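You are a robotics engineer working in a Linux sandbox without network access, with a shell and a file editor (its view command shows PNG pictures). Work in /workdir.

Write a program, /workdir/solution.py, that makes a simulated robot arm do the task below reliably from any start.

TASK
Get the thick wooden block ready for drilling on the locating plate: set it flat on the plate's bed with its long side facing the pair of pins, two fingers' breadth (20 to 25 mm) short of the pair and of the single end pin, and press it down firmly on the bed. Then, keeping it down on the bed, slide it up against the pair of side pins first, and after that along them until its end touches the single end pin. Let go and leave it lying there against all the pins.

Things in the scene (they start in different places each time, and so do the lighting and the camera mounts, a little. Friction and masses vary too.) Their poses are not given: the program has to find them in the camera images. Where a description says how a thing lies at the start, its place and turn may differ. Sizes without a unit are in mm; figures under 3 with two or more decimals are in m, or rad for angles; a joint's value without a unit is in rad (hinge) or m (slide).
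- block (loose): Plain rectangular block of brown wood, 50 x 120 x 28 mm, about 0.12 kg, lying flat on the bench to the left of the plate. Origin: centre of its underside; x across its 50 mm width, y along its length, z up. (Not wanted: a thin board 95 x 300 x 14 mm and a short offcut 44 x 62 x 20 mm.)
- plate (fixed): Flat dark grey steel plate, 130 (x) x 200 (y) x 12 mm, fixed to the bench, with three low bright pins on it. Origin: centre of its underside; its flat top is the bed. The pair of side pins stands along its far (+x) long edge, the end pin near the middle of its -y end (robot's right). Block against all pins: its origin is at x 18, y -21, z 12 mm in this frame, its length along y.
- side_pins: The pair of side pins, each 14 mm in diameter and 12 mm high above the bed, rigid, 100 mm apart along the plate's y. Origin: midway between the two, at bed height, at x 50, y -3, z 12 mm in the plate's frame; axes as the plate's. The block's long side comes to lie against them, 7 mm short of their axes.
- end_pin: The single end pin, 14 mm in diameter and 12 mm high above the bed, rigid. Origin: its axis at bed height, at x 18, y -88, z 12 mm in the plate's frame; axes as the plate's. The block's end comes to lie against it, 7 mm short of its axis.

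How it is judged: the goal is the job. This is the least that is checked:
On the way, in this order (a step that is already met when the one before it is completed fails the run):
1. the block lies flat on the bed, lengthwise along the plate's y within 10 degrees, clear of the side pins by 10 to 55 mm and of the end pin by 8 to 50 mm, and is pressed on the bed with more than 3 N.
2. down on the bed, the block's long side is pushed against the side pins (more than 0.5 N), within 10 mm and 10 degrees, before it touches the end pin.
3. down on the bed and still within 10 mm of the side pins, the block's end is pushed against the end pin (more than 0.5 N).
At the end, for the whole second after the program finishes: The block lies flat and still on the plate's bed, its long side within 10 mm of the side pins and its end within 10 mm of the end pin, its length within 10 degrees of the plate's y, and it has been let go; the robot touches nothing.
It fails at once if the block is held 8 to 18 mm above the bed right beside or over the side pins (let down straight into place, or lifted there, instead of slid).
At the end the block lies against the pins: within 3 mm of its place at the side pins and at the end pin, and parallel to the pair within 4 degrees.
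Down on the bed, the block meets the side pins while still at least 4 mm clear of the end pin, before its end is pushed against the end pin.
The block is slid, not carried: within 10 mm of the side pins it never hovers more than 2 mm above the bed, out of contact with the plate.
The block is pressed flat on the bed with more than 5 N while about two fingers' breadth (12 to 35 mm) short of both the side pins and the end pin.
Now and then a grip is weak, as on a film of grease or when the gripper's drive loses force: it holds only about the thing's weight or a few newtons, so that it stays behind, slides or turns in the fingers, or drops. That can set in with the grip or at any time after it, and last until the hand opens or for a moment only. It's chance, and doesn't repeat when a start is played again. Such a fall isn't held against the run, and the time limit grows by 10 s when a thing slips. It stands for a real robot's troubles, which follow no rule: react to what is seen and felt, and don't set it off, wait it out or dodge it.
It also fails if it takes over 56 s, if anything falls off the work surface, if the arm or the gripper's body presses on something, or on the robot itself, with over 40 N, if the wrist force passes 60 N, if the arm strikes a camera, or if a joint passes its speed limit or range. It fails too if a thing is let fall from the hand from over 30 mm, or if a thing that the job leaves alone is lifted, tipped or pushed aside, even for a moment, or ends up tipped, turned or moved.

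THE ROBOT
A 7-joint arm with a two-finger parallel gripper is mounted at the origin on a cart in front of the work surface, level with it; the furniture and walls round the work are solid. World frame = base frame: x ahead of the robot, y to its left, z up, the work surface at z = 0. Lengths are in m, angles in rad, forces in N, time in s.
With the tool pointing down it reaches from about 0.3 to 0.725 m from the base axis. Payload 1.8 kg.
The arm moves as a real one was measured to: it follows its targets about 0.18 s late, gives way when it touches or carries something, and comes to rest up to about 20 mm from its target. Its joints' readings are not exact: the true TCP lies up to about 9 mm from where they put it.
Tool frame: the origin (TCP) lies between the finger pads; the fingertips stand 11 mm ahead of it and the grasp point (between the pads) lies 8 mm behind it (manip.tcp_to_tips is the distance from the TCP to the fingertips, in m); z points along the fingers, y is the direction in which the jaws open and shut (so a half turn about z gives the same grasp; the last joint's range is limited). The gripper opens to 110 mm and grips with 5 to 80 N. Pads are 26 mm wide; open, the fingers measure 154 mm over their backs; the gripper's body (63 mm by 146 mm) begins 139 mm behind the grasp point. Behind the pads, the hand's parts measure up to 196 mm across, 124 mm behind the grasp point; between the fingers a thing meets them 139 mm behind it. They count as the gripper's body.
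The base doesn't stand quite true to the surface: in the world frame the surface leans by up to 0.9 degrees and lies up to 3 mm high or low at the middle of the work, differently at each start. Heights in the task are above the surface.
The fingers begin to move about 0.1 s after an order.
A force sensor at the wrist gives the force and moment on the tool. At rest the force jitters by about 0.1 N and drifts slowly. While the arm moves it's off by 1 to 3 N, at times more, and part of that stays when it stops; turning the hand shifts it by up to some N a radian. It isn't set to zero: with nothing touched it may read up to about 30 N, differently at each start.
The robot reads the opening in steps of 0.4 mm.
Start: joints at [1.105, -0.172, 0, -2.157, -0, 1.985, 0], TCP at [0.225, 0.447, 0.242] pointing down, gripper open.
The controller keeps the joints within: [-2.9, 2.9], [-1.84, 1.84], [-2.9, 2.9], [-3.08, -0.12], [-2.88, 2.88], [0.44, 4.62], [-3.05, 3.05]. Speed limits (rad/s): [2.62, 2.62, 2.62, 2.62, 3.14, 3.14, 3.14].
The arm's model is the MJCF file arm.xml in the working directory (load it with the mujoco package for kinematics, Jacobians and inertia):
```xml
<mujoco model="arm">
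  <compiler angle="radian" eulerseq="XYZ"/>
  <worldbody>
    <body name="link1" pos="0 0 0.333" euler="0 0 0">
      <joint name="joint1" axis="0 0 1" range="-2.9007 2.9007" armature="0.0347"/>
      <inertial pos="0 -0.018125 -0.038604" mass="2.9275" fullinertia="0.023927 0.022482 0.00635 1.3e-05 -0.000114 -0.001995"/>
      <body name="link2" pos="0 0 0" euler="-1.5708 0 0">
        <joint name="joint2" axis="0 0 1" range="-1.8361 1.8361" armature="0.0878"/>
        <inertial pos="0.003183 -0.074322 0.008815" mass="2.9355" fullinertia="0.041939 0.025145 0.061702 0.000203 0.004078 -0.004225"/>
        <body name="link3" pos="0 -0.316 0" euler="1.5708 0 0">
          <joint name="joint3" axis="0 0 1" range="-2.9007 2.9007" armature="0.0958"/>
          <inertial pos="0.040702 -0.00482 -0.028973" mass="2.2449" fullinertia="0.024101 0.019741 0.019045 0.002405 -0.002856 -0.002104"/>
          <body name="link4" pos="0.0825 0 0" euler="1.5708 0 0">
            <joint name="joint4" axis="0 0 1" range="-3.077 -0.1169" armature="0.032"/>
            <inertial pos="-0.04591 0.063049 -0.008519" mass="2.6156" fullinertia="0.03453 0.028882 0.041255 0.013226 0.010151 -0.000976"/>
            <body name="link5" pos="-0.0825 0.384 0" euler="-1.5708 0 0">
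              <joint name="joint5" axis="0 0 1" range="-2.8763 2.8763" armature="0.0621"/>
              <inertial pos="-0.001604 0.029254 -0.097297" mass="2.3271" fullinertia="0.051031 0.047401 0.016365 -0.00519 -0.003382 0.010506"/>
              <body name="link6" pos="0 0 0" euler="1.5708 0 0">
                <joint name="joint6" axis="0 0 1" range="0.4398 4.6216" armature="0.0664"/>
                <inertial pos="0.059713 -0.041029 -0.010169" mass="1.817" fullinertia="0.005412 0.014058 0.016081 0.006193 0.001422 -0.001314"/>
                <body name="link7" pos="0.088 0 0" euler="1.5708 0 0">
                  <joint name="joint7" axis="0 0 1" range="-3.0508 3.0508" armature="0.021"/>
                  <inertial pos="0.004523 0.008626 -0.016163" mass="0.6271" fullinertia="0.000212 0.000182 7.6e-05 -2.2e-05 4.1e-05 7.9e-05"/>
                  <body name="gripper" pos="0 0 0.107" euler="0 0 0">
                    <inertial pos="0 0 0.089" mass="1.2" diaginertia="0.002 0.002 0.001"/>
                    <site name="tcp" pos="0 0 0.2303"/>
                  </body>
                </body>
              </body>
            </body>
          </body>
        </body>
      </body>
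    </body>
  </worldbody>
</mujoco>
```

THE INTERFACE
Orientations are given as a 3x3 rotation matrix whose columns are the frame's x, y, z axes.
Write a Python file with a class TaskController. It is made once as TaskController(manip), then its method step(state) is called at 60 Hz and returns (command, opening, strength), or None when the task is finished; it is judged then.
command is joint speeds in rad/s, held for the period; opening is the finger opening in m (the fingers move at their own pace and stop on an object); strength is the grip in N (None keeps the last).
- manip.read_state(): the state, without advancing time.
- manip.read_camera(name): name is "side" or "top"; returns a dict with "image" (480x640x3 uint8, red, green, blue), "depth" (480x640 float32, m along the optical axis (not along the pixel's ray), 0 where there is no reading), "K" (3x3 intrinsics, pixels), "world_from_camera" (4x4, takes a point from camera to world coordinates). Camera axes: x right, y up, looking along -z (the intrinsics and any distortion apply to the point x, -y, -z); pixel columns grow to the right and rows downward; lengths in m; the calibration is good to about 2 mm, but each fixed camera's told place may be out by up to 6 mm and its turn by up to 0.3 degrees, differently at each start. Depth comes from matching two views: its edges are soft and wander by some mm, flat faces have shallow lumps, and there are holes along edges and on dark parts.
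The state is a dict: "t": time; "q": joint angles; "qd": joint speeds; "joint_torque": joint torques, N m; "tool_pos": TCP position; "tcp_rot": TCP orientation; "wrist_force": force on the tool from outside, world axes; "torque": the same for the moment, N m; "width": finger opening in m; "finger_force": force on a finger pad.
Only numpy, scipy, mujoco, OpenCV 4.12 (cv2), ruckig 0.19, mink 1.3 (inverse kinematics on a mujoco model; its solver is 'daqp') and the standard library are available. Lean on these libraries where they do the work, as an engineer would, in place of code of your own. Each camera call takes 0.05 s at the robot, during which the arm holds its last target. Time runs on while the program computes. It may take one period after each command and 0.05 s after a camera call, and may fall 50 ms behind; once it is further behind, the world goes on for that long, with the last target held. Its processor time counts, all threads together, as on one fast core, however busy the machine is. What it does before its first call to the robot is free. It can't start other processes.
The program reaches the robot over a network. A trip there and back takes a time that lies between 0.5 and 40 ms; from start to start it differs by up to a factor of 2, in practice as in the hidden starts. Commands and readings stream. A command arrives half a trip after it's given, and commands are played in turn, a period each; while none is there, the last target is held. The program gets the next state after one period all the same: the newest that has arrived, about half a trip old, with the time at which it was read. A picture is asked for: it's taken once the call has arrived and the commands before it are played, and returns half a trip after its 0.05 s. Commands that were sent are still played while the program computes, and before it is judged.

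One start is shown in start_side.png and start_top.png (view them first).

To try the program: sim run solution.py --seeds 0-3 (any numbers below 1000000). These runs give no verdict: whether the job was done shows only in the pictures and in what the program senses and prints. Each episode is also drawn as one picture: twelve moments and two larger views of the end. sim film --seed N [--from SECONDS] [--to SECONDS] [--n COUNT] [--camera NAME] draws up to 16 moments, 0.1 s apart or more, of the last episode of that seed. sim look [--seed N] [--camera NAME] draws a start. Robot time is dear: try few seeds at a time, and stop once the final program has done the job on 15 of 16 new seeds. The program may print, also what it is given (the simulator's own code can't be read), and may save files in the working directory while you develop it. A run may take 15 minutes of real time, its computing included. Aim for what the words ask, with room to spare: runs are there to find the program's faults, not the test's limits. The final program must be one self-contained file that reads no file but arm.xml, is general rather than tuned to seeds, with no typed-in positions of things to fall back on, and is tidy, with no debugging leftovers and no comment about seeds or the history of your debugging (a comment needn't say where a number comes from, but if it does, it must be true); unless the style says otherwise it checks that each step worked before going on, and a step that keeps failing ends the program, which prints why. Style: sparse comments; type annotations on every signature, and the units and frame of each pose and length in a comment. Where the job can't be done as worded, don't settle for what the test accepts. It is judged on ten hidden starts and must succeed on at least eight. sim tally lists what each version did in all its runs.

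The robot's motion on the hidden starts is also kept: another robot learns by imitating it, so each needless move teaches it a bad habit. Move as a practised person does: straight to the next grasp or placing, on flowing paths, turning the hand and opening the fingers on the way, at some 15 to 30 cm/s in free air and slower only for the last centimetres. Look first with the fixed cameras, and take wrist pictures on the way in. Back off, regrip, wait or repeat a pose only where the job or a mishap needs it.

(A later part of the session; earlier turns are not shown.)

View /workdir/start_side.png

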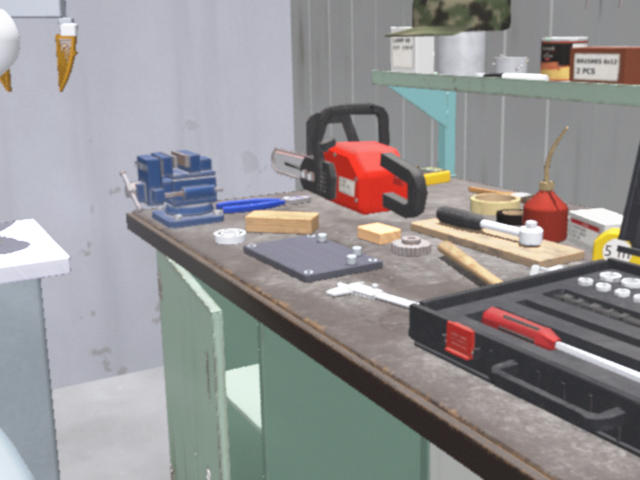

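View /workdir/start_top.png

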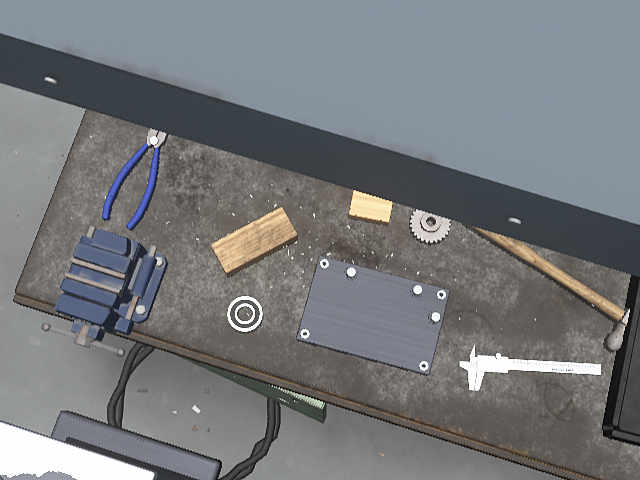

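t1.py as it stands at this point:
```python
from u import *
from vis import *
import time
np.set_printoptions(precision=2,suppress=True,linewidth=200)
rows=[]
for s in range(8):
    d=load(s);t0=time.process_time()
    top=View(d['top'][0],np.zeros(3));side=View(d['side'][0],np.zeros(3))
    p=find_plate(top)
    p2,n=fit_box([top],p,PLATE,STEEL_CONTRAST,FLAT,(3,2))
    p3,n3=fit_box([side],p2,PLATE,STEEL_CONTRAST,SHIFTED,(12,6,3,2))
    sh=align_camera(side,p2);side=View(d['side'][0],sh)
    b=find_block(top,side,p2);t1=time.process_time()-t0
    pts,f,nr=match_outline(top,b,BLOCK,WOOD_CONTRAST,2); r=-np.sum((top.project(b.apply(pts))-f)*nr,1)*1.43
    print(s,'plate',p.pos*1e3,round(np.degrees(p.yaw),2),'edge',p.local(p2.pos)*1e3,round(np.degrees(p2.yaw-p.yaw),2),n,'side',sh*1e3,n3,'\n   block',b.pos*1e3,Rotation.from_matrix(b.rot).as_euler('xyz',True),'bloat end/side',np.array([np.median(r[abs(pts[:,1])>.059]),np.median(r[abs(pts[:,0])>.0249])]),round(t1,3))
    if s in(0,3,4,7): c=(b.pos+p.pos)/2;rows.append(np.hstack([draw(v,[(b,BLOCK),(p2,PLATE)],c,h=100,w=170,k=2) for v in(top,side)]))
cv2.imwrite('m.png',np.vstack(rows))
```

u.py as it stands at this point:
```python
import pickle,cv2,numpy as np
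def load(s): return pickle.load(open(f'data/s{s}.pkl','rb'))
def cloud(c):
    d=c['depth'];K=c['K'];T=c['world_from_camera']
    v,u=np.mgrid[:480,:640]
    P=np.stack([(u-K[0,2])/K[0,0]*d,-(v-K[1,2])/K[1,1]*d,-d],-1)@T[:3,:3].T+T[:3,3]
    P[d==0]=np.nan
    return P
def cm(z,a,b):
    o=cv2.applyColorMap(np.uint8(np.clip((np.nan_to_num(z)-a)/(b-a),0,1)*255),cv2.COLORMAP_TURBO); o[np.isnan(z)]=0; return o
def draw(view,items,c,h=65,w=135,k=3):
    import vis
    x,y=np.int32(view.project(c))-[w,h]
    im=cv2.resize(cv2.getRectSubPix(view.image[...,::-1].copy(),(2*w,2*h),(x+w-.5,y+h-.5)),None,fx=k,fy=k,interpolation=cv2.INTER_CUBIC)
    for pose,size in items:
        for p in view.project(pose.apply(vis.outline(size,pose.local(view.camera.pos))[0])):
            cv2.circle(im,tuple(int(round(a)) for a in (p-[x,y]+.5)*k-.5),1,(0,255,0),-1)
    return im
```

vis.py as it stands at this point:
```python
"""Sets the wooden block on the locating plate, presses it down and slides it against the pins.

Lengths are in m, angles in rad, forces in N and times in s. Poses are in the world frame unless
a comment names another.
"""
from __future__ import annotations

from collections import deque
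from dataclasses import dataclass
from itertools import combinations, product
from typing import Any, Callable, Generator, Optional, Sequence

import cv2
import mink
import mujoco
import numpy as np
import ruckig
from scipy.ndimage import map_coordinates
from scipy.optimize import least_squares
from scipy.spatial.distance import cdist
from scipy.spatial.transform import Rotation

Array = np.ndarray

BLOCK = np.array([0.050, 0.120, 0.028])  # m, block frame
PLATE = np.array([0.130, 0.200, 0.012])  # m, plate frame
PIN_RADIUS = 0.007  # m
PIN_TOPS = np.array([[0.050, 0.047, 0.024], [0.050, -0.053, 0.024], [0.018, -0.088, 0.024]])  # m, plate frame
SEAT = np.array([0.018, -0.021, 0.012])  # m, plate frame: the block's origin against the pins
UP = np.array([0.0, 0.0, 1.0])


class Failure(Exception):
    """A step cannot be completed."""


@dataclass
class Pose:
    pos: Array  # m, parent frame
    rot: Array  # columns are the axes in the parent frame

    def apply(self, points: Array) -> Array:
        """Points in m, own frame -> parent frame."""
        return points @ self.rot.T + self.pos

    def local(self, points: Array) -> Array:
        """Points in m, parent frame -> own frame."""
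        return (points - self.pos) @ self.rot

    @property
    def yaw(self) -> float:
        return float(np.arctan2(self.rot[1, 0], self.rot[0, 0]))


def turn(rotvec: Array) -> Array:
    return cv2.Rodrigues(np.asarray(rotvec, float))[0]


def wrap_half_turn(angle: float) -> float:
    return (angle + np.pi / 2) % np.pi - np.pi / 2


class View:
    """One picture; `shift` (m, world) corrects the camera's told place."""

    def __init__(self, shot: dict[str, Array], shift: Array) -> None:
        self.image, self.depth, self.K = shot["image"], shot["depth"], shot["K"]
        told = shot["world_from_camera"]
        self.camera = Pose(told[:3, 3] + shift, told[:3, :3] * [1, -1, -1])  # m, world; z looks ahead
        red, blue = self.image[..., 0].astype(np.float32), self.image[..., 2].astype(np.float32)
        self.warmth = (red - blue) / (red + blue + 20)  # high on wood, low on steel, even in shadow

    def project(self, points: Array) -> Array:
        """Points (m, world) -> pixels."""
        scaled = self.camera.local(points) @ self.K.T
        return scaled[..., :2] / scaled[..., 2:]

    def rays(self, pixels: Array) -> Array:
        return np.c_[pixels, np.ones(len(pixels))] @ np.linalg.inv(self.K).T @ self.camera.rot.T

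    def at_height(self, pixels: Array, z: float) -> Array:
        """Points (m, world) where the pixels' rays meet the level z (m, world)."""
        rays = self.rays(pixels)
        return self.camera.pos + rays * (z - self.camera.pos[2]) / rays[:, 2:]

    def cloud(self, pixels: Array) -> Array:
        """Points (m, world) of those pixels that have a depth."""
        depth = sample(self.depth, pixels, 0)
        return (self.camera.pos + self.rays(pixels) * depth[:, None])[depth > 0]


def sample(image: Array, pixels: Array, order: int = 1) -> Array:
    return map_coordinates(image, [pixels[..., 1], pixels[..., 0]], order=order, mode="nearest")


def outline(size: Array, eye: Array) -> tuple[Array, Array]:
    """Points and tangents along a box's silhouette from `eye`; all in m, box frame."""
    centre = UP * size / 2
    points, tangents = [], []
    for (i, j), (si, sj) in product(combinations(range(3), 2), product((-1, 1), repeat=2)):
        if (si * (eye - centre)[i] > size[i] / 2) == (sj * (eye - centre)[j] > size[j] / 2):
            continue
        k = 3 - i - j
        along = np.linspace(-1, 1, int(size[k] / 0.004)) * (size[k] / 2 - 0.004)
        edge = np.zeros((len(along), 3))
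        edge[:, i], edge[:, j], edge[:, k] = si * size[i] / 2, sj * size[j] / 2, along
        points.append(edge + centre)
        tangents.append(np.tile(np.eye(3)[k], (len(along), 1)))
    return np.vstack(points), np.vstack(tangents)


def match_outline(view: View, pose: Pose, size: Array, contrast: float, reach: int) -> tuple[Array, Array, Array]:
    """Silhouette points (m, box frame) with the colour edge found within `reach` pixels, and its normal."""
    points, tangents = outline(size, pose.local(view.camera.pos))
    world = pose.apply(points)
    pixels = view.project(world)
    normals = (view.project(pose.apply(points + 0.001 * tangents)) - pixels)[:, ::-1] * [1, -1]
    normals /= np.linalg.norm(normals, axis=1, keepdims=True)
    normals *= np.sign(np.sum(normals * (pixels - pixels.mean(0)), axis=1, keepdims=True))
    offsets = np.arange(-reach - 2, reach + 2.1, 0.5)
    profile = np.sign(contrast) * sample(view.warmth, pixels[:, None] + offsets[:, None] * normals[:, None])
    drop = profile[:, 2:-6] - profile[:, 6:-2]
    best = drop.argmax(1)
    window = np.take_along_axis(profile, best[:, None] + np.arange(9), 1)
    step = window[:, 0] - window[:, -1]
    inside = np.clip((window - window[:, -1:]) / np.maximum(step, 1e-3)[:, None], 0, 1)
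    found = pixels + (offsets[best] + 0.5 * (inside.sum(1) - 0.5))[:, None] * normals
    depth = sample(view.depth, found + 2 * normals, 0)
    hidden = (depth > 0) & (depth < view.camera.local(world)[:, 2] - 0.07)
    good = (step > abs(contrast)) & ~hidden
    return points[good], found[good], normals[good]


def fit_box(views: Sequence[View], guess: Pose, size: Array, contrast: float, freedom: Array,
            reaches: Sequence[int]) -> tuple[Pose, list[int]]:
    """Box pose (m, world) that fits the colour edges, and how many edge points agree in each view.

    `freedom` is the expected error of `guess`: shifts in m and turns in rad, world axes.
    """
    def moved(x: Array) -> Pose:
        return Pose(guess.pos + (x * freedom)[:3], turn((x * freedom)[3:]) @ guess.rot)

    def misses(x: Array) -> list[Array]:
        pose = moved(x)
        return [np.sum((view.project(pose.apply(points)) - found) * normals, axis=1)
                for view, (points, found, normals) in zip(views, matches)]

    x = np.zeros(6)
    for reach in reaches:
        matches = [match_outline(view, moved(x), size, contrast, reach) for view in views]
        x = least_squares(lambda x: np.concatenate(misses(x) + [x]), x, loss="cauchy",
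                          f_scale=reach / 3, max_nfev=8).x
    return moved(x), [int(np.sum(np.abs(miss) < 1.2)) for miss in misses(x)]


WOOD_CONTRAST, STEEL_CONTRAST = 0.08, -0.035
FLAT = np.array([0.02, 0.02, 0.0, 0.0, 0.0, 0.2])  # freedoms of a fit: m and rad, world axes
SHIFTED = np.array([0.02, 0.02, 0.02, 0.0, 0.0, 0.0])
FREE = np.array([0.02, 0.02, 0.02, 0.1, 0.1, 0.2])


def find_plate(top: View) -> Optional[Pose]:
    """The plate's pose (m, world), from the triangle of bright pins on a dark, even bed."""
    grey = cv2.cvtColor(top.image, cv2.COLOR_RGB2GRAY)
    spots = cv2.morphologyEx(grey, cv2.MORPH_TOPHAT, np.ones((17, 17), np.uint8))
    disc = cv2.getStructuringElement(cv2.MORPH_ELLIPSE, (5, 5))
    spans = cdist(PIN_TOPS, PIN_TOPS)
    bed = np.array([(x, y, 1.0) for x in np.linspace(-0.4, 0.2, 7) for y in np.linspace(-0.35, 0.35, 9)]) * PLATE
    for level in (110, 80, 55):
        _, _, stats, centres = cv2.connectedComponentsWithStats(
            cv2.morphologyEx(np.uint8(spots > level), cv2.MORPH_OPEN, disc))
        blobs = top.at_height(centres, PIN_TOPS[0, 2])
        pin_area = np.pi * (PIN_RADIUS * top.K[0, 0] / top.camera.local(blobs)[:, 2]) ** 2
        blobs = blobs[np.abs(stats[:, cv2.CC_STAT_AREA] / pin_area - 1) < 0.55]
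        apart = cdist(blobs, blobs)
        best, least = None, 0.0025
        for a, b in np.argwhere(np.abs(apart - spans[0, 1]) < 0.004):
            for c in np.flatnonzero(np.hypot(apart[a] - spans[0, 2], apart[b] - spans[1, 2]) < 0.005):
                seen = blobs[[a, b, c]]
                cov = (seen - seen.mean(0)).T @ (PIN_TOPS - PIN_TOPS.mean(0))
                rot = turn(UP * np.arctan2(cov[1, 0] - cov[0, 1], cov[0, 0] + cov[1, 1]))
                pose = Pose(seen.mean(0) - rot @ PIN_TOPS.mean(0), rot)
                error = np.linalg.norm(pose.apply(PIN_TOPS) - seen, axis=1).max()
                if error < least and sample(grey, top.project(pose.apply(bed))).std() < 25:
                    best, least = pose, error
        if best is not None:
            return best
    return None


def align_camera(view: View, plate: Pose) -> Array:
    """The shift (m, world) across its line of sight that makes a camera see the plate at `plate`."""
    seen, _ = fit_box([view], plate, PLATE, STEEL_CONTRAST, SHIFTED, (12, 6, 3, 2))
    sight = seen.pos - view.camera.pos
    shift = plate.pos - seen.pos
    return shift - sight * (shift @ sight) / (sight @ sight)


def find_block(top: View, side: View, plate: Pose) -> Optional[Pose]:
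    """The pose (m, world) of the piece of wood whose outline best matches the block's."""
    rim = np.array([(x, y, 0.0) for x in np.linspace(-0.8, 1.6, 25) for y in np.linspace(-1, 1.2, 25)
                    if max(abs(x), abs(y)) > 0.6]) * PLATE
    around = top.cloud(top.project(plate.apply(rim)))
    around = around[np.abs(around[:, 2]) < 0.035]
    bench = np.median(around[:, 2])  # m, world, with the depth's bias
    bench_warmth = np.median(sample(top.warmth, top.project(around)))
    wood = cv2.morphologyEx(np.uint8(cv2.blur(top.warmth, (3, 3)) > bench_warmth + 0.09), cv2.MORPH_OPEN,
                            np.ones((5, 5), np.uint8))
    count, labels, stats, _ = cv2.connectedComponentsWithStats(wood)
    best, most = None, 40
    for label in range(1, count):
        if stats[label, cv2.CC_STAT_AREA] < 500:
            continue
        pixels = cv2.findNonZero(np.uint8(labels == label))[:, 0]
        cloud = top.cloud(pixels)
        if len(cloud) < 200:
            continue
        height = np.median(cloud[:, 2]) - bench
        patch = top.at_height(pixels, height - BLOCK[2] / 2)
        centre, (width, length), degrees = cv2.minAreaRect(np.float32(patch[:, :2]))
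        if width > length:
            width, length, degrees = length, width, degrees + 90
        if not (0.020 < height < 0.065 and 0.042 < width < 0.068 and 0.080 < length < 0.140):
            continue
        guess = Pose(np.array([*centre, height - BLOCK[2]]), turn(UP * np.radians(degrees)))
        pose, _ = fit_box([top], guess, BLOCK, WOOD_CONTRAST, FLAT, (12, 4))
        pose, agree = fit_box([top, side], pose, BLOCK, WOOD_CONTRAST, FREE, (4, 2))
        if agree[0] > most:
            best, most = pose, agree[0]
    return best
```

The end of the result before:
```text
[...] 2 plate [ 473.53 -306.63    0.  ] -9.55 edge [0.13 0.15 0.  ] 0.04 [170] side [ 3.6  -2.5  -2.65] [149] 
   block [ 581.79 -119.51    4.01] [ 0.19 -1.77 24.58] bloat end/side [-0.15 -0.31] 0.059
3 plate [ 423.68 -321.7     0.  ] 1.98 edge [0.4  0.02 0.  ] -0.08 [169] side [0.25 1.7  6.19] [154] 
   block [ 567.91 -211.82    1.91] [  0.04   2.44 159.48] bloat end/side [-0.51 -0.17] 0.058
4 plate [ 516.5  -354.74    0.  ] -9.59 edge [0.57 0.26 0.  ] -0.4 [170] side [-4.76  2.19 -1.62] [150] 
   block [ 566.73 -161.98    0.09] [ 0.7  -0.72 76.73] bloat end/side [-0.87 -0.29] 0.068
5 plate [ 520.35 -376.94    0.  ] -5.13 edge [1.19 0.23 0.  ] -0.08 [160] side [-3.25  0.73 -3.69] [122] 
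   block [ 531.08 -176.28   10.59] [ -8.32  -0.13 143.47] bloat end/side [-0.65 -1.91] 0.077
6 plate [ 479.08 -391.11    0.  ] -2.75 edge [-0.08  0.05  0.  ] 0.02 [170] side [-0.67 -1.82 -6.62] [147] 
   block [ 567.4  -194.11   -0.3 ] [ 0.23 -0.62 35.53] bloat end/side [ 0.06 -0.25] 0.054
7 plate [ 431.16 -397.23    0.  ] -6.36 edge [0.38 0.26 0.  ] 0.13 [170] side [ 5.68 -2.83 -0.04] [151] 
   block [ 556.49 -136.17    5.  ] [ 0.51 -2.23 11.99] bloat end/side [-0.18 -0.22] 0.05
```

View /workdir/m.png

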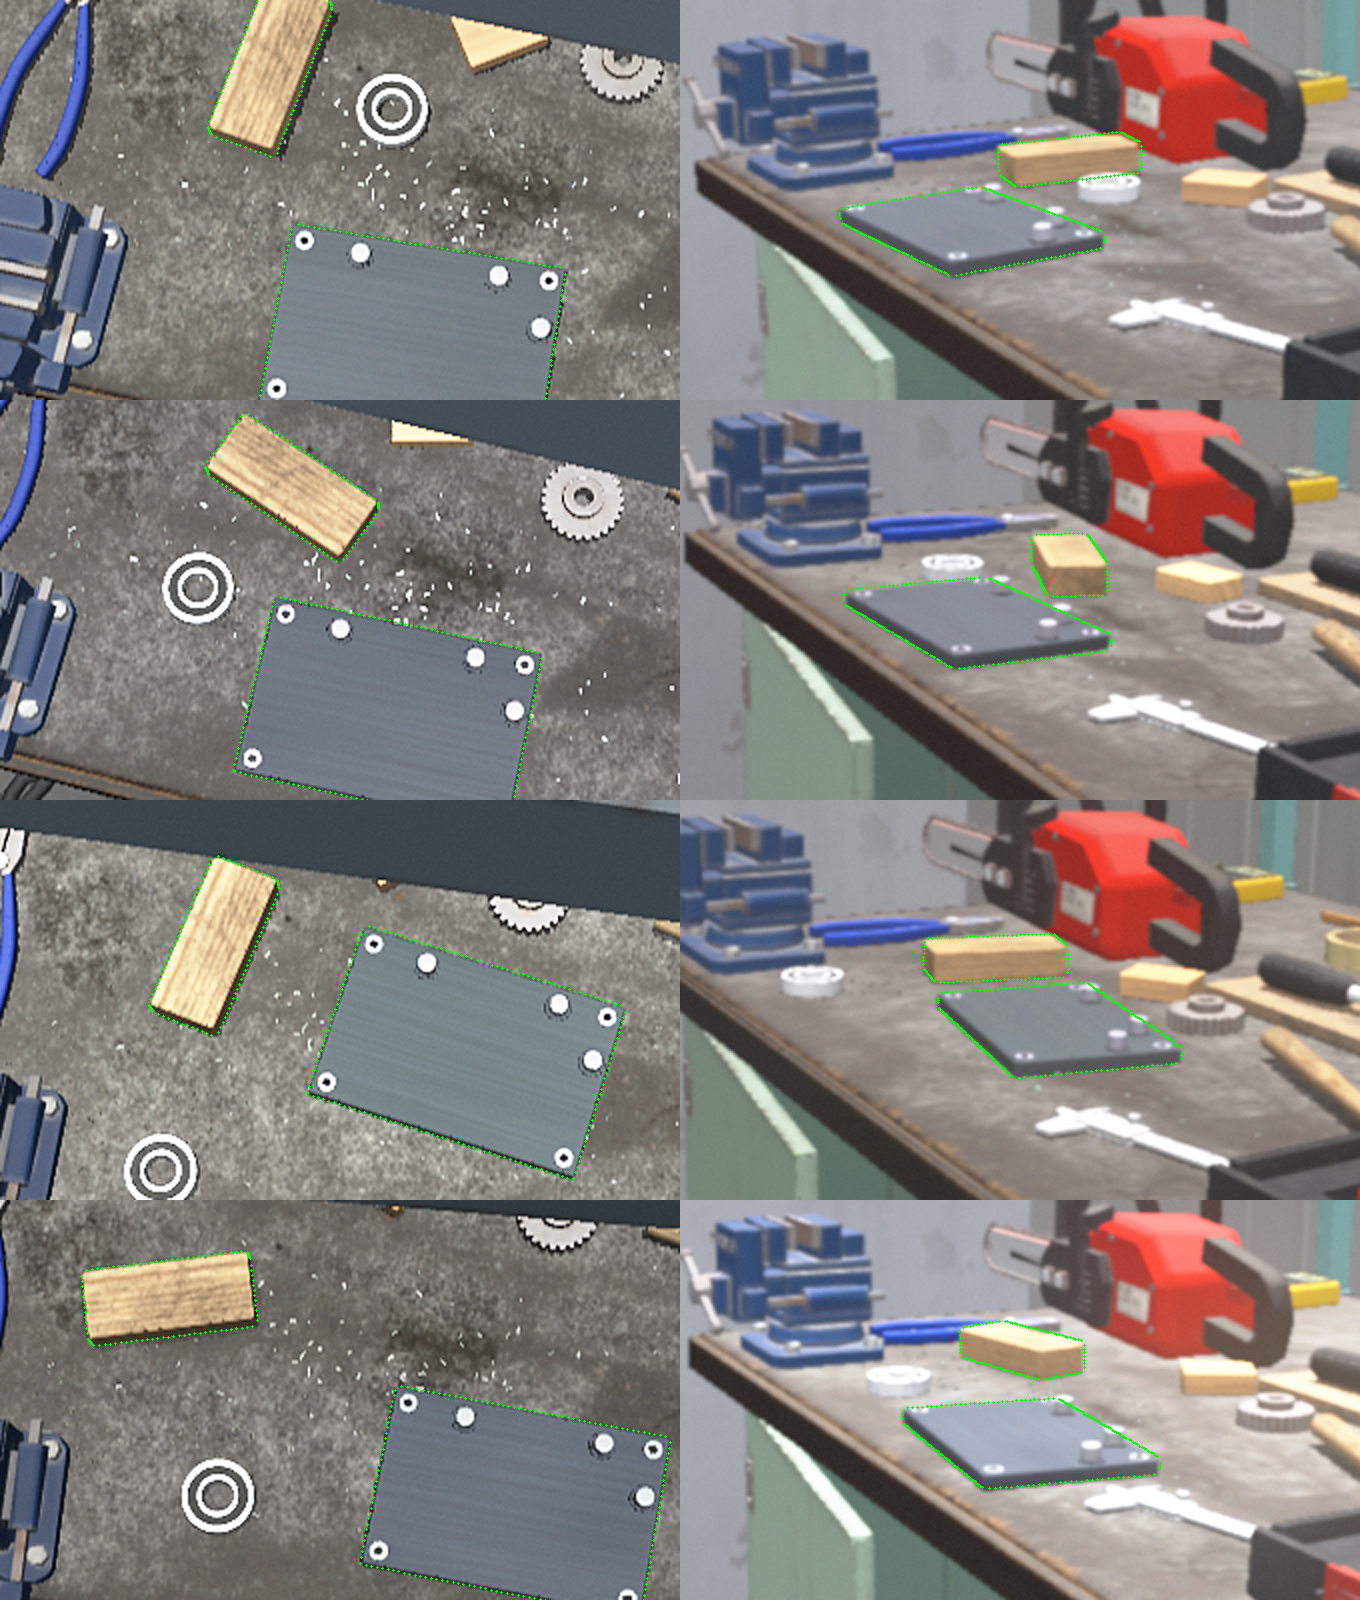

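```bash
cd /workdir; python - <<'E'
s=open('vis.py').read()
s=s.replace("""        self.warmth = (red - blue) / (red + blue + 20)  # high on wood, low on steel, even in shadow
""","""        overexposed = np.clip((red - 225) / 30, 0, 1)
        self.warmth = (1 + overexposed) * (red - blue) / (red + blue + 20)  # high on wood, low on steel
        np.minimum(self.warmth, 0.27, out=self.warmth)
""")
open('vis.py','w').write(s)
E
python t1.py | grep block
cat > exp_tail.py <<'E'

import pickle,time
DT=1/60
def down(yaw): return turn(UP*yaw)@np.diag([1.,-1,-1])
class TaskController:
    def __init__(s,m):
        s.m=m; s.model=mujoco.MjModel.from_xml_path('arm.xml'); s.cfg=mink.Configuration(s.model)
        s.task=mink.FrameTask('tcp','site',1.,.5); s.post=mink.PostureTask(s.model,[0,0,.05,0,0,0,0],gain=.05); s.post.set_target(np.zeros(7))
        s.g=s.run(); s.log=[]; s.pics={}; s.ph=''
    def step(s,st):
        s.st=st; return next(s.g,None)
    def tick(s):
        s.task.set_target(mink.SE3.from_rotation_and_translation(mink.SO3.from_matrix(down(s.x[3])),s.x[:3]))
        v=np.clip(mink.solve_ik(s.cfg,[s.task,s.post],DT,'daqp',damping=1e-6),-2,2); s.cfg.integrate_inplace(v,DT)
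        s.log.append(dict(s.st,x=s.x.copy(),qc=s.cfg.q.copy(),ph=s.ph))
        yield v,s.o,s.f
    def mv(s,ph,x,T,w=0):
        s.ph=ph;a=s.x.copy()
        for u in np.linspace(0,1,int(T*60)):
            s.x=a+(np.array(x)-a)*(3*u*u-2*u**3); yield from s.tick()
        for _ in range(int(w*60)): yield from s.tick()
    def cur(s): return np.r_[s.st['tool_pos'],Pose(0,s.st['tcp_rot']).yaw]
    def pic(s,n): s.pics[n]=dict(top=s.m.read_camera('top'),side=s.m.read_camera('side'),st=s.m.read_state())
    def run(s):
        s.pic('start');top=View(s.pics['start']['top'],np.zeros(3));p=find_plate(top)
        side=View(s.pics['start']['side'],np.zeros(3));side=View(s.pics['start']['side'],align_camera(side,p));b=find_block(top,side,p)
        s.cfg.update(s.st['q']);s.x=s.cur();s.o=.085;s.f=40
        yf=p.yaw-np.pi/2;yg=yf+wrap_half_turn(b.yaw-p.yaw)
        yield from s.mv('over',[*b.pos[:2],.22,yg],3.5)
        h=np.r_[b.pos[:2],.06,yg]
        yield from s.mv('down',h,1.2,.8)
        e=h-s.cur();yield from s.mv('corr',h+e-[0,0,.037,0],1,.8);s.pic('pre')
        s.o=0;yield from s.mv('close',s.x,.5,.7)
        z=s.cur()[2]
        yield from s.mv('lift',s.x+[0,0,.05,0],.8)
        h=np.r_[p.apply(SEAT+[-.0225,.0225,0])[:2],z+.045,yf]
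        yield from s.mv('carry',h,1.6,.8)
        yield from s.mv('corr2',s.x+h-s.cur(),.6,.6);s.pic('hover')
        f0=s.st['wrist_force'].copy();s.ph='lower'
        for _ in range(300):
            if s.st['wrist_force'][2]-f0[2]>10:break
            s.x[2]-=.02*DT;yield from s.tick()
        yield from s.mv('press',s.x,.6);s.pic('press')
        for ph,d in(('sx',p.rot[:,0]),('sy',-p.rot[:,1])):
            s.ph=ph
            for _ in range(240):
                if (s.st['wrist_force']-f0)@d>14:break
                s.x[:3]+=.02*DT*d;s.x[2]+=.001*DT*(s.st['wrist_force'][2]-f0[2]-6);yield from s.tick()
            yield from s.mv(ph+'w',s.x,.4);s.pic(ph)
        s.o=.075;yield from s.mv('open',s.x,1.)
        yield from s.mv('up',s.x+[0,0,.08,0],1,.3);s.pic('end')
        pickle.dump((s.log,s.pics,p.pos,p.rot),open('data/exp.pkl','wb'))
E
cat vis.py exp_tail.py > exp.py; sim run exp.py --seeds 1; ls pics
python - <<'E'
from u import *
np.set_printoptions(precision=1,suppress=True,linewidth=200,floatmode='fixed')
L,pics,pp,R=pickle.load(open('data/exp.pkl','rb'))
for l in L[::10]:
    r=l['tcp_rot'];print('%5.2f %6s'%(l['t'],l['ph']),(l['tool_pos']-pp)@R*1e3,(l['x'][:3]-l['tool_pos'])@R*1e3,np.degrees(np.r_[(r[:,2]@R)[:2],l['x'][3]-np.arctan2(r[1,0],r[0,0])]),(l['wrist_force']-L[0]['wrist_force'])@R,'%.1f %.1f'%(l['width']*1e3,l['finger_force']))
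E
```

```text
   block [ 592.12 -147.46    1.04] [ 0.32 -1.23 82.57] bloat end/side [-0.34 -0.14] 0.072
   block [ 557.83 -205.53   -1.64] [  0.48   0.64 139.34] bloat end/side [-0.63 -0.02] 0.06
   block [ 581.47 -119.39    3.59] [ 0.23 -0.74 24.58] bloat end/side [-0.27 -0.5 ] 0.059
   block [ 567.93 -211.74    1.22] [  0.45   2.33 159.24] bloat end/side [-0.62 -0.25] 0.055
   block [ 566.4  -162.08   -0.25] [ 1.01 -0.34 76.77] bloat end/side [-1.26 -0.39] 0.065
   block [ 532.72 -177.91   11.95] [ -9.17   2.38 142.87] bloat end/side [-0.82 -0.15] 0.072
   block [ 567.4  -194.28   -0.79] [-0.02  0.39 35.35] bloat end/side [ 0.03 -0.37] 0.059
   block [ 556.21 -136.21    4.78] [ 0.37 -1.82 11.88] bloat end/side [-0.32 -0.51] 0.055
seed 1: ran (29.64 s, 0.1 s of it while the program computed)
  peaks (forces smoothed over 0.04 s; joint_speed as a share of its limit): {'wrist_N': 30.2, 'joint_speed': 0.37}
seed 1 drawn, picture: /workdir/pics/film_9_1.png
1 run
film_9_1.png
 0.00   over [-63.4 827.1 240.4] [0.0 0.0 0.0] [-0.1 -0.2  0.0] [0.0 0.0 0.0] 110.4 0.0
 0.28   over [-63.4 827.1 240.4] [ 1.4 -4.7 -0.1] [-0.1 -0.1 -1.3] [ 0.1 -0.1  0.0] 98.9 0.0
 0.45   over [-63.0 825.9 239.6] [  5.1 -16.8   0.3] [-0.2 -0.2 -4.7] [-0.7  0.7  0.4] 85.4 0.0
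 0.62   over [-58.0 817.6 236.6] [  6.5 -29.7   2.7] [-0.4 -0.5 -7.9] [-0.8  1.5 -0.4] 85.0 0.0
 0.78   over [-49.7 799.2 234.4] [  6.7 -39.3   4.0] [ -0.6  -0.8 -10.4] [-0.3  0.7 -1.0] 85.0 0.0
 0.95   over [-40.0 772.5 234.3] [  7.3 -46.5   3.1] [ -0.7  -0.8 -12.6] [-0.5  0.3 -0.1] 85.0 0.0
 1.12   over [-29.2 739.0 234.6] [  8.3 -52.0   1.7] [ -0.8  -0.7 -14.4] [-2.3 -0.1 -0.3] 85.0 0.0
 1.28   over [-17.2 700.0 234.1] [  9.4 -56.0   1.0] [ -0.8  -0.6 -15.9] [-1.3  0.7  0.5] 85.0 0.0
 1.45   over [ -4.3 656.6 233.0] [ 10.5 -58.8   0.7] [ -0.8  -0.5 -17.1] [-0.5  1.0 -0.6] 85.0 0.0
 1.62   over [  9.1 609.6 231.7] [ 11.9 -60.3   0.6] [ -0.8  -0.3 -18.0] [-3.9  2.5 -1.5] 85.0 0.0
 1.78   over [ 22.1 560.2 230.5] [ 13.9 -60.7   0.4] [ -0.9  -0.2 -18.6] [-4.5  1.7  0.8] 85.0 0.0
 1.95   over [ 35.1 509.6 229.6] [ 16.2 -60.4  -0.2] [ -0.8  -0.1 -18.8] [-1.8  2.1 -1.0] 85.0 0.0
 2.12   over [ 46.0 458.8 229.8] [ 20.4 -59.3  -1.9] [ -0.2   0.1 -18.7] [-4.6  2.8 -0.2] 85.0 0.0
 2.28   over [ 54.8 409.5 227.5] [ 26.2 -58.3  -0.9] [  0.3   0.1 -18.3] [-3.2  2.7  1.2] 85.0 0.0
 2.45   over [ 66.5 362.8 225.9] [ 28.4 -57.6  -0.7] [  0.5   0.0 -17.6] [-5.1  2.1  0.4] 85.0 0.0
 2.62   over [ 80.2 318.0 224.6] [ 27.7 -55.4  -0.7] [  0.5  -0.0 -16.5] [-3.3  4.3  2.0] 85.0 0.0
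 2.78   over [ 93.3 275.7 223.0] [ 26.2 -51.7  -0.2] [  0.3  -0.1 -15.2] [-3.8  4.9  2.1] 85.0 0.0
 2.95   over [106.2 236.8 221.3] [ 23.5 -46.1   0.5] [  0.4  -0.1 -13.4] [-5.0  4.6  0.3] 85.0 0.0
 3.12   over [118.5 202.1 219.6] [ 19.5 -38.7   1.5] [  0.5  -0.2 -11.4] [-2.4  4.4  0.3] 85.0 0.0
 3.28   over [129.8 172.5 217.8] [ 14.4 -29.6   2.7] [ 0.8 -0.4 -9.1] [-2.0  5.7 -0.7] 85.0 0.0
 3.45   over [138.1 149.9 216.2] [  9.9 -19.5   3.9] [ 0.9 -0.5 -6.4] [-2.4  5.7  0.6] 85.0 0.0
 3.62   down [143.4 135.3 215.4] [ 5.7 -8.7  4.6] [ 0.8 -0.5 -3.4] [-1.8  5.2 -0.8] 85.0 0.0
 3.78   down [146.5 129.0 215.0] [ 2.7 -2.4 -3.6] [ 0.7 -0.4 -1.7] [-1.8  5.9  0.0] 85.0 0.0
 3.95   down [146.5 128.9 211.7] [  2.7  -2.3 -22.6] [ 0.5 -0.3 -1.3] [-2.4  5.9 -0.2] 85.0 0.0
 4.12   down [146.3 129.0 198.5] [  2.9  -2.4 -40.0] [-0.1  0.0 -1.2] [-1.6  5.6  1.8] 85.0 0.0
 4.28   down [148.0 127.9 169.8] [  1.1  -1.3 -45.0] [-0.2  0.0 -1.2] [-1.6  5.9  0.2] 85.0 0.0
 4.45   down [148.2 127.8 133.4] [  0.9  -1.2 -39.7] [-0.3  0.1 -1.2] [-2.4  5.8  0.6] 85.0 0.0
 4.62   down [147.6 128.1  99.1] [  1.5  -1.5 -28.8] [-0.4  0.2 -1.2] [-1.5  5.8 -0.2] 85.0 0.0
 4.78   down [147.0 128.4  72.7] [  2.1  -1.8 -12.6] [-0.5  0.2 -1.2] [-2.0  5.4 -0.9] 85.0 0.0
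 4.95   down [146.7 128.5  58.2] [ 2.4 -1.9  1.8] [-0.6  0.3 -1.2] [-2.4  5.5 -1.0] 85.0 0.0
 5.12   down [146.9 128.4  56.3] [ 2.2 -1.8  3.7] [-0.6  0.3 -1.2] [-1.7  5.8  0.2] 85.0 0.0
 5.28   down [147.1 128.3  56.4] [ 2.0 -1.7  3.6] [-0.6  0.3 -1.2] [-2.0  6.1  0.1] 85.0 0.0
 5.45   down [147.1 128.3  56.4] [ 2.0 -1.7  3.6] [-0.6  0.3 -1.2] [-2.1  5.9  0.2] 85.0 0.0
 5.62   corr [147.1 128.3  56.4] [ 2.0 -1.7  3.6] [-0.6  0.3 -1.2] [-2.0  6.0  0.3] 85.0 0.0
 5.78   corr [147.1 128.3  56.4] [ 2.2 -1.8  1.1] [-0.6  0.3 -1.3] [-1.9  6.0  0.2] 85.0 0.0
 5.95   corr [147.3 128.2  56.4] [ 2.3 -2.0 -5.4] [-0.6  0.3 -1.5] [-2.3  6.2  0.0] 85.0 0.0
 6.12   corr [147.8 127.9  54.8] [  2.3  -2.1 -11.9] [-0.5  0.2 -1.6] [-1.9  6.2  0.5] 85.0 0.0
 6.28   corr [148.1 127.7  47.8] [  2.5  -2.4 -13.0] [-0.4  0.2 -1.6] [-2.0  5.9  0.1] 85.0 0.0
 6.45   corr [148.4 127.5  38.2] [ 2.6 -2.5 -9.5] [-0.5  0.2 -1.5] [-1.6  5.7 -0.4] 85.0 0.0
 6.62   corr [148.6 127.3  30.1] [ 2.5 -2.4 -3.5] [-0.5  0.2 -1.4] [-2.0  6.1 -0.4] 85.0 0.0
 6.78   corr [148.6 127.3  26.2] [ 2.6 -2.4  0.4] [-0.6  0.2 -1.3] [-2.2  5.9 -0.3] 85.0 0.0
 6.95   corr [148.7 127.3  26.0] [ 2.5 -2.4  0.6] [-0.6  0.2 -1.2] [-1.9  6.1  0.1] 85.0 0.0
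 7.12   corr [148.7 127.3  26.0] [ 2.4 -2.4  0.6] [-0.5  0.2 -1.2] [-2.0  6.0  0.3] 85.0 0.0
 7.28   corr [148.7 127.3  26.0] [ 2.4 -2.4  0.6] [-0.5  0.2 -1.2] [-1.7  5.9  0.2] 85.0 0.0
 7.57  close [148.7 127.3  26.0] [ 2.4 -2.4  0.6] [-0.5  0.2 -1.2] [-2.0  6.0  0.2] 85.0 0.0
 7.73  close [149.1 127.1  26.1] [ 2.1 -2.2  0.5] [-0.5  0.2 -1.2] [-1.3  5.1 -0.1] 61.9 0.8
 7.90  close [149.3 126.9  26.1] [ 1.9 -2.0  0.5] [-0.4  0.2 -1.2] [-2.1  5.8  1.0] 47.6 40.0
 8.07  close [149.3 127.0  26.1] [ 1.9 -2.1  0.5] [-0.4  0.2 -1.2] [-2.0  5.9  0.8] 47.6 40.0
 8.23  close [149.3 126.9  26.1] [ 1.9 -2.0  0.5] [-0.4  0.2 -1.2] [-1.9  5.9  0.8] 47.6 40.0
 8.40  close [149.3 126.9  26.1] [ 1.9 -2.0  0.5] [-0.4  0.2 -1.2] [-1.9  5.8  0.9] 47.6 40.0
 8.57  close [149.3 127.0  26.1] [ 1.9 -2.1  0.5] [-0.4  0.2 -1.2] [-2.2  5.8  0.9] 47.6 40.0
 8.73   lift [149.3 126.9  26.1] [ 1.9 -2.0  0.5] [-0.4  0.2 -1.2] [-1.9  5.8  0.8] 47.6 40.0
 8.90   lift [149.3 126.9  26.1] [ 1.9 -2.0  6.3] [-0.4  0.2 -1.2] [-2.0  5.8  1.1] 47.6 40.0
 9.07   lift [149.3 126.9  26.2] [ 1.8 -2.0 19.8] [-0.4  0.2 -1.2] [-2.1  6.0 -1.4] 47.6 39.9
 9.23   lift [151.0 125.9  30.4] [ 0.1 -1.0 31.4] [-0.1 -0.0 -1.2] [-1.6  5.9 -1.9] 47.6 39.9
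 9.40   lift [152.1 125.3  43.9] [-0.9 -0.4 29.8] [ 0.1 -0.2 -1.2] [-2.2  6.2 -2.4] 47.6 39.9
 9.57  carry [152.2 125.3  60.3] [-1.2 -0.6 16.3] [ 0.3 -0.2 -1.2] [-1.8  6.2 -0.5] 47.6 39.9
 9.73  carry [152.1 125.3  69.0] [-7.8 -5.9  7.4] [ 0.4 -0.3  1.1] [-1.9  6.0 -0.7] 47.6 39.9
 9.90  carry [150.5 123.2  69.4] [-20.5 -15.1   6.4] [ 0.4 -0.3  5.5] [-1.6  6.5 -1.7] 47.6 39.9
10.07  carry [141.5 112.5  68.0] [-31.4 -20.2   7.2] [ 0.2 -0.2  8.5] [-0.5  6.4 -1.4] 47.6 39.9
10.23  carry [121.8  95.2  65.6] [-35.0 -21.3   8.8] [-0.2  0.1 10.3] [-1.8  5.6  0.3] 47.6 39.9
10.40  carry [96.5 75.9 65.0] [-34.2 -21.4   8.5] [-0.6  0.4 11.1] [-2.1  5.4 -1.9] 47.6 39.9
10.57  carry [70.4 56.5 65.4] [-31.6 -20.7   7.3] [-0.7  0.6 11.0] [-3.1  5.4 -2.4] 47.6 39.9
10.73  carry [45.7 37.7 65.2] [-27.3 -18.0   6.7] [-0.7  0.6 10.0] [-4.3  4.8 -1.8] 47.6 39.9
10.90  carry [23.9 21.2 64.5] [-20.4 -13.4   6.9] [-0.7  0.6  8.0] [-4.0  5.0 -0.5] 47.6 39.9
11.07  carry [ 7.2  8.7 63.8] [-11.2  -6.8   7.3] [-0.6  0.6  5.1] [-5.4  4.4 -0.7] 47.6 39.9
11.23  carry [-2.0  1.8 63.5] [-2.5 -0.3  7.6] [-0.6  0.7  2.2] [-4.7  4.1 -1.2] 47.6 39.9
11.40  carry [-3.3  0.9 63.4] [-1.2  0.6  7.7] [-0.6  0.7  1.3] [-3.6  4.4 -1.5] 47.6 39.9
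11.57  carry [-3.4  1.0 63.5] [-1.1  0.5  7.6] [-0.6  0.6  1.2] [-3.9  4.2 -1.6] 47.6 39.9
11.73  carry [-3.3  1.0 63.5] [-1.2  0.5  7.6] [-0.6  0.6  1.1] [-3.9  4.2 -1.5] 47.6 39.9
11.90  carry [-3.3  1.0 63.5] [-1.2  0.5  7.6] [-0.6  0.6  1.1] [-4.0  4.3 -1.3] 47.6 39.9
12.07  corr2 [-3.3  1.0 63.5] [-1.3  0.6  8.6] [-0.6  0.6  1.3] [-3.9  3.9 -1.4] 47.6 39.9
12.23  corr2 [-3.2  0.8 63.9] [-1.9  1.0 11.2] [-0.6  0.6  1.6] [-4.1  4.5 -1.4] 47.6 39.9
12.40  corr2 [-2.7  0.2 65.9] [-2.9  1.8 12.0] [-0.5  0.5  1.6] [-4.0  3.9 -1.2] 47.6 39.9
12.57  corr2 [-2.1 -0.5 68.9] [-3.6  2.6  9.8] [-0.3  0.2  1.3] [-3.9  4.3 -1.1] 47.6 39.9
12.73  corr2 [-1.9 -0.8 70.9] [-3.8  2.8  7.8] [-0.2  0.1  1.1] [-4.3  4.2 -1.0] 47.6 39.9
12.90  corr2 [-2.0 -0.5 71.0] [-3.6  2.6  7.7] [-0.2  0.1  1.1] [-3.8  4.4 -1.4] 47.6 39.9
13.07  corr2 [-2.3 -0.3 70.7] [-3.4  2.3  8.0] [-0.2  0.1  1.1] [-4.1  4.2 -1.3] 47.6 39.9
13.35  lower [-2.3 -0.3 70.7] [-3.4  2.3  5.6] [-0.2  0.1  1.1] [-4.0  4.3 -1.4] 47.6 39.9
13.52  lower [-2.8  0.4 70.1] [-2.8  1.7  2.9] [-0.2  0.2  1.1] [-4.0  4.3 -1.2] 47.6 39.9
13.68  lower [-4.3  2.1 68.4] [-1.4 -0.0  1.3] [-0.4  0.4  1.1] [-3.7  3.9 -1.6] 47.6 39.9
13.85  lower [-5.6  3.6 66.7] [-0.1 -1.6 -0.3] [-0.5  0.5  1.1] [-3.9  4.3 -1.8] 47.6 39.9
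14.02  lower [-6.2  4.4 64.9] [ 0.5 -2.4 -1.8] [-0.5  0.5  1.1] [-4.0  3.9 -1.6] 47.6 39.9
14.18  lower [-6.8  5.1 62.9] [ 1.1 -3.0 -3.2] [-0.4  0.4  1.1] [-3.5  3.9 -0.7] 47.6 39.9
14.35  lower [-7.0  5.3 60.0] [ 1.3 -3.3 -3.7] [-0.4  0.4  1.1] [-4.2  4.1 -1.1] 47.6 39.9
14.52  lower [-7.0  5.4 56.5] [ 1.4 -3.3 -3.5] [-0.4  0.4  1.1] [-4.3  4.6 -1.4] 47.6 39.9
14.68  lower [-7.0  5.3 52.9] [ 1.3 -3.3 -3.2] [-0.4  0.4  1.1] [-4.1  4.2 -1.3] 47.6 39.9
14.85  lower [-7.0  5.3 49.6] [ 1.3 -3.2 -3.2] [-0.4  0.4  1.1] [-4.1  4.4 -0.9] 47.6 39.9
15.02  lower [-7.0  5.2 46.3] [ 1.3 -3.2 -3.3] [-0.4  0.4  1.1] [-4.3  3.6 -1.2] 47.6 39.9
15.18  lower [-7.0  5.2 43.0] [ 1.3 -3.2 -3.3] [-0.4  0.4  1.1] [-4.2  4.0 -1.6] 47.6 39.9
15.35  lower [-6.9  5.1 39.8] [ 1.2 -3.1 -3.4] [-0.4  0.4  1.1] [-4.0  4.7  0.9] 47.6 39.9
15.52  lower [-6.4  4.5 39.7] [ 0.7 -2.5 -6.7] [-0.3  0.3  1.1] [-4.3  4.6  1.8] 47.6 39.9
15.68  lower [-6.2  4.3 39.6] [ 0.5 -2.3 -9.9] [-0.3  0.3  1.1] [-4.8  5.1  4.0] 47.6 39.9
15.85  lower [-6.0  4.1 39.6] [  0.4  -2.0 -13.3] [-0.2  0.2  1.1] [-5.0  5.5  6.4] 47.6 39.9
16.02  lower [-5.8  3.8 39.6] [  0.1  -1.8 -16.6] [-0.2  0.1  1.1] [-5.3  5.7  8.4] 47.6 39.9
16.18  press [-5.6  3.6 39.6] [ -0.1  -1.5 -17.2] [-0.1  0.1  1.1] [-5.5  6.2 10.3] 47.6 39.9
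16.35  press [-5.5  3.5 39.5] [ -0.2  -1.5 -17.2] [-0.1  0.1  1.1] [-5.6  6.0 10.1] 47.6 39.9
16.52  press [-5.5  3.5 39.6] [ -0.1  -1.5 -17.2] [-0.1  0.1  1.1] [-5.6  6.0 10.0] 47.6 39.9
16.80     sx [-5.5  3.5 39.6] [  0.5  -1.5 -17.0] [-0.1  0.1  1.1] [-5.6  6.0 10.0] 47.6 39.9
16.97     sx [-5.5  3.5 39.6] [  3.8  -1.5 -16.1] [-0.1  0.1  1.1] [-5.6  5.8 10.1] 47.6 39.9
17.13     sx [-5.5  3.5 39.5] [  7.1  -1.5 -15.2] [-0.1  0.1  1.1] [-6.5  5.3 10.1] 47.6 39.9
17.30     sx [-4.8  3.5 39.6] [  9.8  -1.4 -14.6] [-0.1  0.0  1.0] [-6.2  4.4  8.2] 47.6 39.9
17.47     sx [-2.7  3.7 39.6] [ 11.0  -1.7 -14.1] [ 0.1 -0.1  0.9] [-5.6  3.9  7.9] 47.6 39.9
17.63     sx [ 0.2  4.3 39.6] [ 11.5  -2.2 -13.7] [ 0.1 -0.2  0.6] [-5.9  4.1  7.7] 47.6 39.9
17.80     sx [ 3.6  4.4 39.6] [ 11.4  -2.3 -13.2] [ 0.2 -0.3  0.3] [-5.9  4.5  7.9] 47.6 39.9
17.97     sx [ 7.1  4.2 39.6] [ 11.2  -2.1 -12.7] [ 0.2 -0.4  0.1] [-5.5  4.6  7.6] 47.6 39.9
18.13     sx [10.6  3.8 39.6] [ 11.0  -1.8 -12.3] [ 0.3 -0.4 -0.2] [-5.7  4.7  7.4] 47.6 39.9
18.30     sx [14.2  3.4 39.7] [ 10.8  -1.3 -11.8] [ 0.4 -0.5 -0.4] [-5.4  4.7  7.1] 47.6 39.9
18.47     sx [17.8  2.9 39.7] [ 10.5  -0.8 -11.5] [ 0.5 -0.6 -0.7] [-5.7  4.4  7.5] 47.6 39.9
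18.63     sx [21.2  2.5 39.7] [ 10.4  -0.5 -11.0] [ 0.6 -0.7 -0.9] [-7.3  4.9  9.3] 47.6 39.9
18.80     sx [21.8  2.8 39.7] [ 13.2  -0.8 -10.5] [ 0.4 -0.6 -0.8] [-7.5  4.8  7.4] 47.6 39.9
18.97     sx [22.9  3.5 39.6] [ 15.4  -1.5 -10.0] [ 0.3 -0.4 -0.8] [-9.3  4.0  7.5] 47.6 40.0
19.13     sx [23.0  3.5 39.6] [18.6 -1.5 -9.5] [ 0.1 -0.2 -0.8] [-10.4   4.0   7.5] 47.6 40.0
19.30     sx [23.2  3.5 39.5] [21.8 -1.5 -9.0] [-0.0 -0.1 -0.9] [-11.6   3.9   7.0] 47.6 40.0
19.47     sx [23.4  3.6 39.4] [25.0 -1.5 -8.4] [-0.3  0.0 -0.9] [-12.7   3.7   7.2] 47.6 40.0
19.63     sx [23.6  3.6 39.3] [28.1 -1.6 -7.9] [-0.6  0.1 -1.0] [-13.9   3.8   7.5] 47.6 40.0
19.80     sx [23.7  3.6 39.3] [31.3 -1.6 -7.4] [-0.9  0.2 -1.0] [-15.2   3.7   7.6] 47.6 40.0
19.97     sx [23.9  3.6 39.4] [34.4 -1.5 -7.0] [-1.1  0.3 -1.1] [-16.2   4.3   7.9] 47.6 40.0
20.13     sx [24.1  3.6 39.5] [37.6 -1.5 -6.6] [-1.4  0.4 -1.1] [-17.5   4.0   8.0] 47.6 40.0
20.30     sx [24.3  3.5 39.7] [40.7 -1.5 -6.3] [-1.7  0.5 -1.1] [-18.4   4.1   7.8] 47.6 40.0
20.47     sx [24.5  3.5 39.8] [43.9 -1.5 -6.0] [-2.0  0.6 -1.2] [-19.1   3.9   7.7] 47.6 40.0
20.63     sx [24.7  3.5 40.0] [47.0 -1.5 -5.6] [-2.3  0.7 -1.2] [-20.1   3.8   8.2] 47.6 40.0
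20.80    sxw [24.9  3.5 40.1] [49.5 -1.5 -5.2] [-2.7  0.8 -1.2] [-21.1   3.7   8.0] 47.6 40.0
20.97    sxw [25.0  3.5 40.2] [49.3 -1.4 -5.4] [-2.9  0.9 -1.3] [-21.3   3.9   8.3] 47.6 40.0
21.13    sxw [25.0  3.5 40.3] [49.3 -1.4 -5.4] [-3.0  0.9 -1.3] [-21.4   4.1   8.6] 47.6 40.0
21.43     sy [25.0  3.4 40.3] [49.3 -4.1 -5.0] [-3.0  0.9 -1.3] [-21.3   4.2   8.4] 47.6 40.0
21.59     sy [25.1  3.4 40.4] [49.3 -7.3 -4.4] [-3.1  1.0 -1.3] [-21.0   5.2   8.2] 47.6 40.0
21.76     sy [25.1  3.2 40.4] [ 49.3 -10.5  -3.9] [-3.3  1.2 -1.2] [-20.6   6.7   8.4] 47.6 40.0
21.93     sy [25.1  3.1 40.5] [ 49.2 -13.7  -3.4] [-3.5  1.4 -1.2] [-20.3   8.0   8.4] 47.6 40.0
22.09     sy [25.1  3.0 40.6] [ 49.2 -16.9  -2.9] [-3.7  1.6 -1.2] [-19.7   9.5   8.4] 47.6 40.0
22.26     sy [25.1  2.8 40.7] [ 49.2 -20.1  -2.5] [-3.9  1.8 -1.2] [-19.1  10.8   8.4] 47.6 40.0
22.43     sy [25.2  2.7 40.8] [ 49.1 -23.3  -2.0] [-4.1  2.0 -1.2] [-19.0  11.7   8.3] 47.6 40.0
22.59     sy [25.2  2.6 40.9] [ 49.1 -26.5  -1.4] [-4.3  2.2 -1.2] [-18.9  13.0   8.7] 47.6 40.0
22.76     sy [25.3  2.4 41.0] [ 49.0 -29.7  -0.9] [-4.5  2.4 -1.2] [-18.9  13.7   8.8] 47.6 40.0
22.93     sy [25.3  2.3 41.1] [ 49.0 -33.0  -0.4] [-4.7  2.6 -1.1] [-18.5  14.8   8.5] 47.6 40.0
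23.09     sy [25.4  2.2 41.2] [ 49.0 -36.2   0.1] [-5.0  2.8 -1.1] [-18.7  16.1   8.0] 47.6 40.0
23.26     sy [25.5  2.1 41.3] [ 48.9 -39.4   0.6] [-5.2  3.0 -1.1] [-18.5  16.6   8.0] 47.6 40.0
23.43     sy [25.5  2.0 41.4] [ 48.8 -42.6   1.0] [-5.4  3.2 -1.0] [-18.8  17.5   8.1] 47.6 40.0
23.59     sy [25.6  1.8 41.5] [ 48.8 -45.8   1.5] [-5.5  3.5 -0.9] [-18.8  18.6   8.4] 47.6 40.1
23.76     sy [25.6  1.7 41.6] [ 48.7 -49.0   2.0] [-5.7  3.7 -0.8] [-18.6  19.4   8.4] 47.6 40.1
23.93     sy [25.6  1.6 41.7] [ 48.7 -52.2   2.5] [-5.8  4.0 -0.7] [-18.6  20.3   8.3] 48.0 40.1
24.09     sy [25.7  1.4 41.8] [ 48.7 -55.4   3.0] [-6.0  4.3 -0.6] [-18.6  21.5   8.1] 48.0 40.1
24.26     sy [25.7  1.2 42.0] [ 48.7 -58.5   3.4] [-6.1  4.7 -0.5] [-18.6  22.3   8.2] 48.0 40.1
24.43     sy [25.7  1.1 42.2] [ 48.7 -61.7   3.8] [-6.1  5.0 -0.5] [-18.5  23.2   8.1] 48.0 40.1
24.59     sy [25.7  0.9 42.5] [ 48.6 -64.8   4.0] [-6.2  5.3 -0.5] [-18.6  24.1   7.9] 48.0 40.1
24.76     sy [25.7  0.7 42.9] [ 48.6 -68.0   4.2] [-6.3  5.7 -0.4] [-18.3  25.3   8.2] 48.0 40.1
24.93     sy [25.8  0.5 43.2] [ 48.6 -71.1   4.5] [-6.4  6.0 -0.4] [-18.6  26.1   8.6] 48.0 40.1
25.09     sy [25.8  0.3 43.7] [ 48.5 -74.2   4.7] [-6.5  6.4 -0.3] [-18.2  26.8   9.0] 48.0 40.1
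25.26     sy [25.8  0.0 44.1] [ 48.5 -77.3   4.9] [-6.6  6.7 -0.3] [-18.4  27.8   9.0] 48.0 40.1
25.43    syw [25.9 -0.2 44.7] [ 48.5 -77.8   4.5] [-6.7  7.1 -0.2] [-18.7  28.7   8.9] 48.0 40.1
25.59    syw [25.9 -0.3 44.8] [ 48.4 -77.7   4.4] [-6.7  7.3 -0.2] [-18.7  28.8   9.3] 48.0 40.1
25.88   open [25.9 -0.3 44.9] [ 48.4 -77.7   4.4] [-6.7  7.3 -0.2] [-18.4  28.8   9.2] 48.0 40.1
26.04   open [ 45.5 -27.5  47.0] [ 28.9 -50.5   2.3] [-3.6  3.9 -0.1] [-3.0  4.3  0.9] 69.5 0.2
26.21   open [ 67.1 -65.5  51.0] [  7.2 -12.4  -1.7] [-0.4  0.4  0.6] [-2.7  2.8  0.3] 75.0 0.0
26.38   open [ 69.6 -71.0  48.5] [ 4.7 -6.9  0.7] [-0.3  0.2  0.7] [-3.8  4.3 -0.4] 75.0 0.0
26.54   open [ 69.6 -71.1  47.7] [ 4.7 -6.9  1.5] [-0.3  0.2  0.7] [-4.2  4.2 -0.1] 75.0 0.0
26.71   open [ 69.9 -71.3  48.0] [ 4.5 -6.7  1.2] [-0.3  0.2  0.7] [-4.5  4.0  0.2] 75.0 0.0
26.88     up [ 69.9 -71.4  48.1] [ 4.4 -6.6  1.8] [-0.3  0.2  0.7] [-4.3  4.3  0.4] 75.0 0.0
27.04     up [ 70.1 -71.6  48.3] [ 4.3 -6.4 10.9] [-0.3  0.2  0.7] [-4.2  4.5  0.2] 75.0 0.0
27.21     up [ 72.5 -74.4  51.5] [ 1.8 -3.6 24.7] [ 0.0 -0.1  0.7] [-4.0  4.3 -0.3] 75.0 0.0
27.38     up [ 75.8 -78.1  61.8] [-1.5  0.2 34.5] [ 0.3 -0.5  0.7] [-4.4  4.3 -0.3] 75.0 0.0
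27.54     up [ 76.6 -79.1  81.6] [-2.3  1.2 33.2] [ 0.3 -0.5  0.7] [-3.2  3.7  0.2] 75.0 0.0
27.71     up [ 76.7 -79.2 103.9] [-2.4  1.2 23.0] [ 0.4 -0.6  0.7] [-4.1  4.2  0.8] 75.0 0.0
27.88     up [ 76.5 -79.0 120.0] [-2.1  1.0  9.2] [ 0.5 -0.7  0.7] [-4.5  4.1  0.2] 75.0 0.0
28.04     up [ 76.4 -78.9 125.2] [-2.1  1.0  4.0] [ 0.5 -0.7  0.7] [-4.0  4.3  0.5] 75.0 0.0
```

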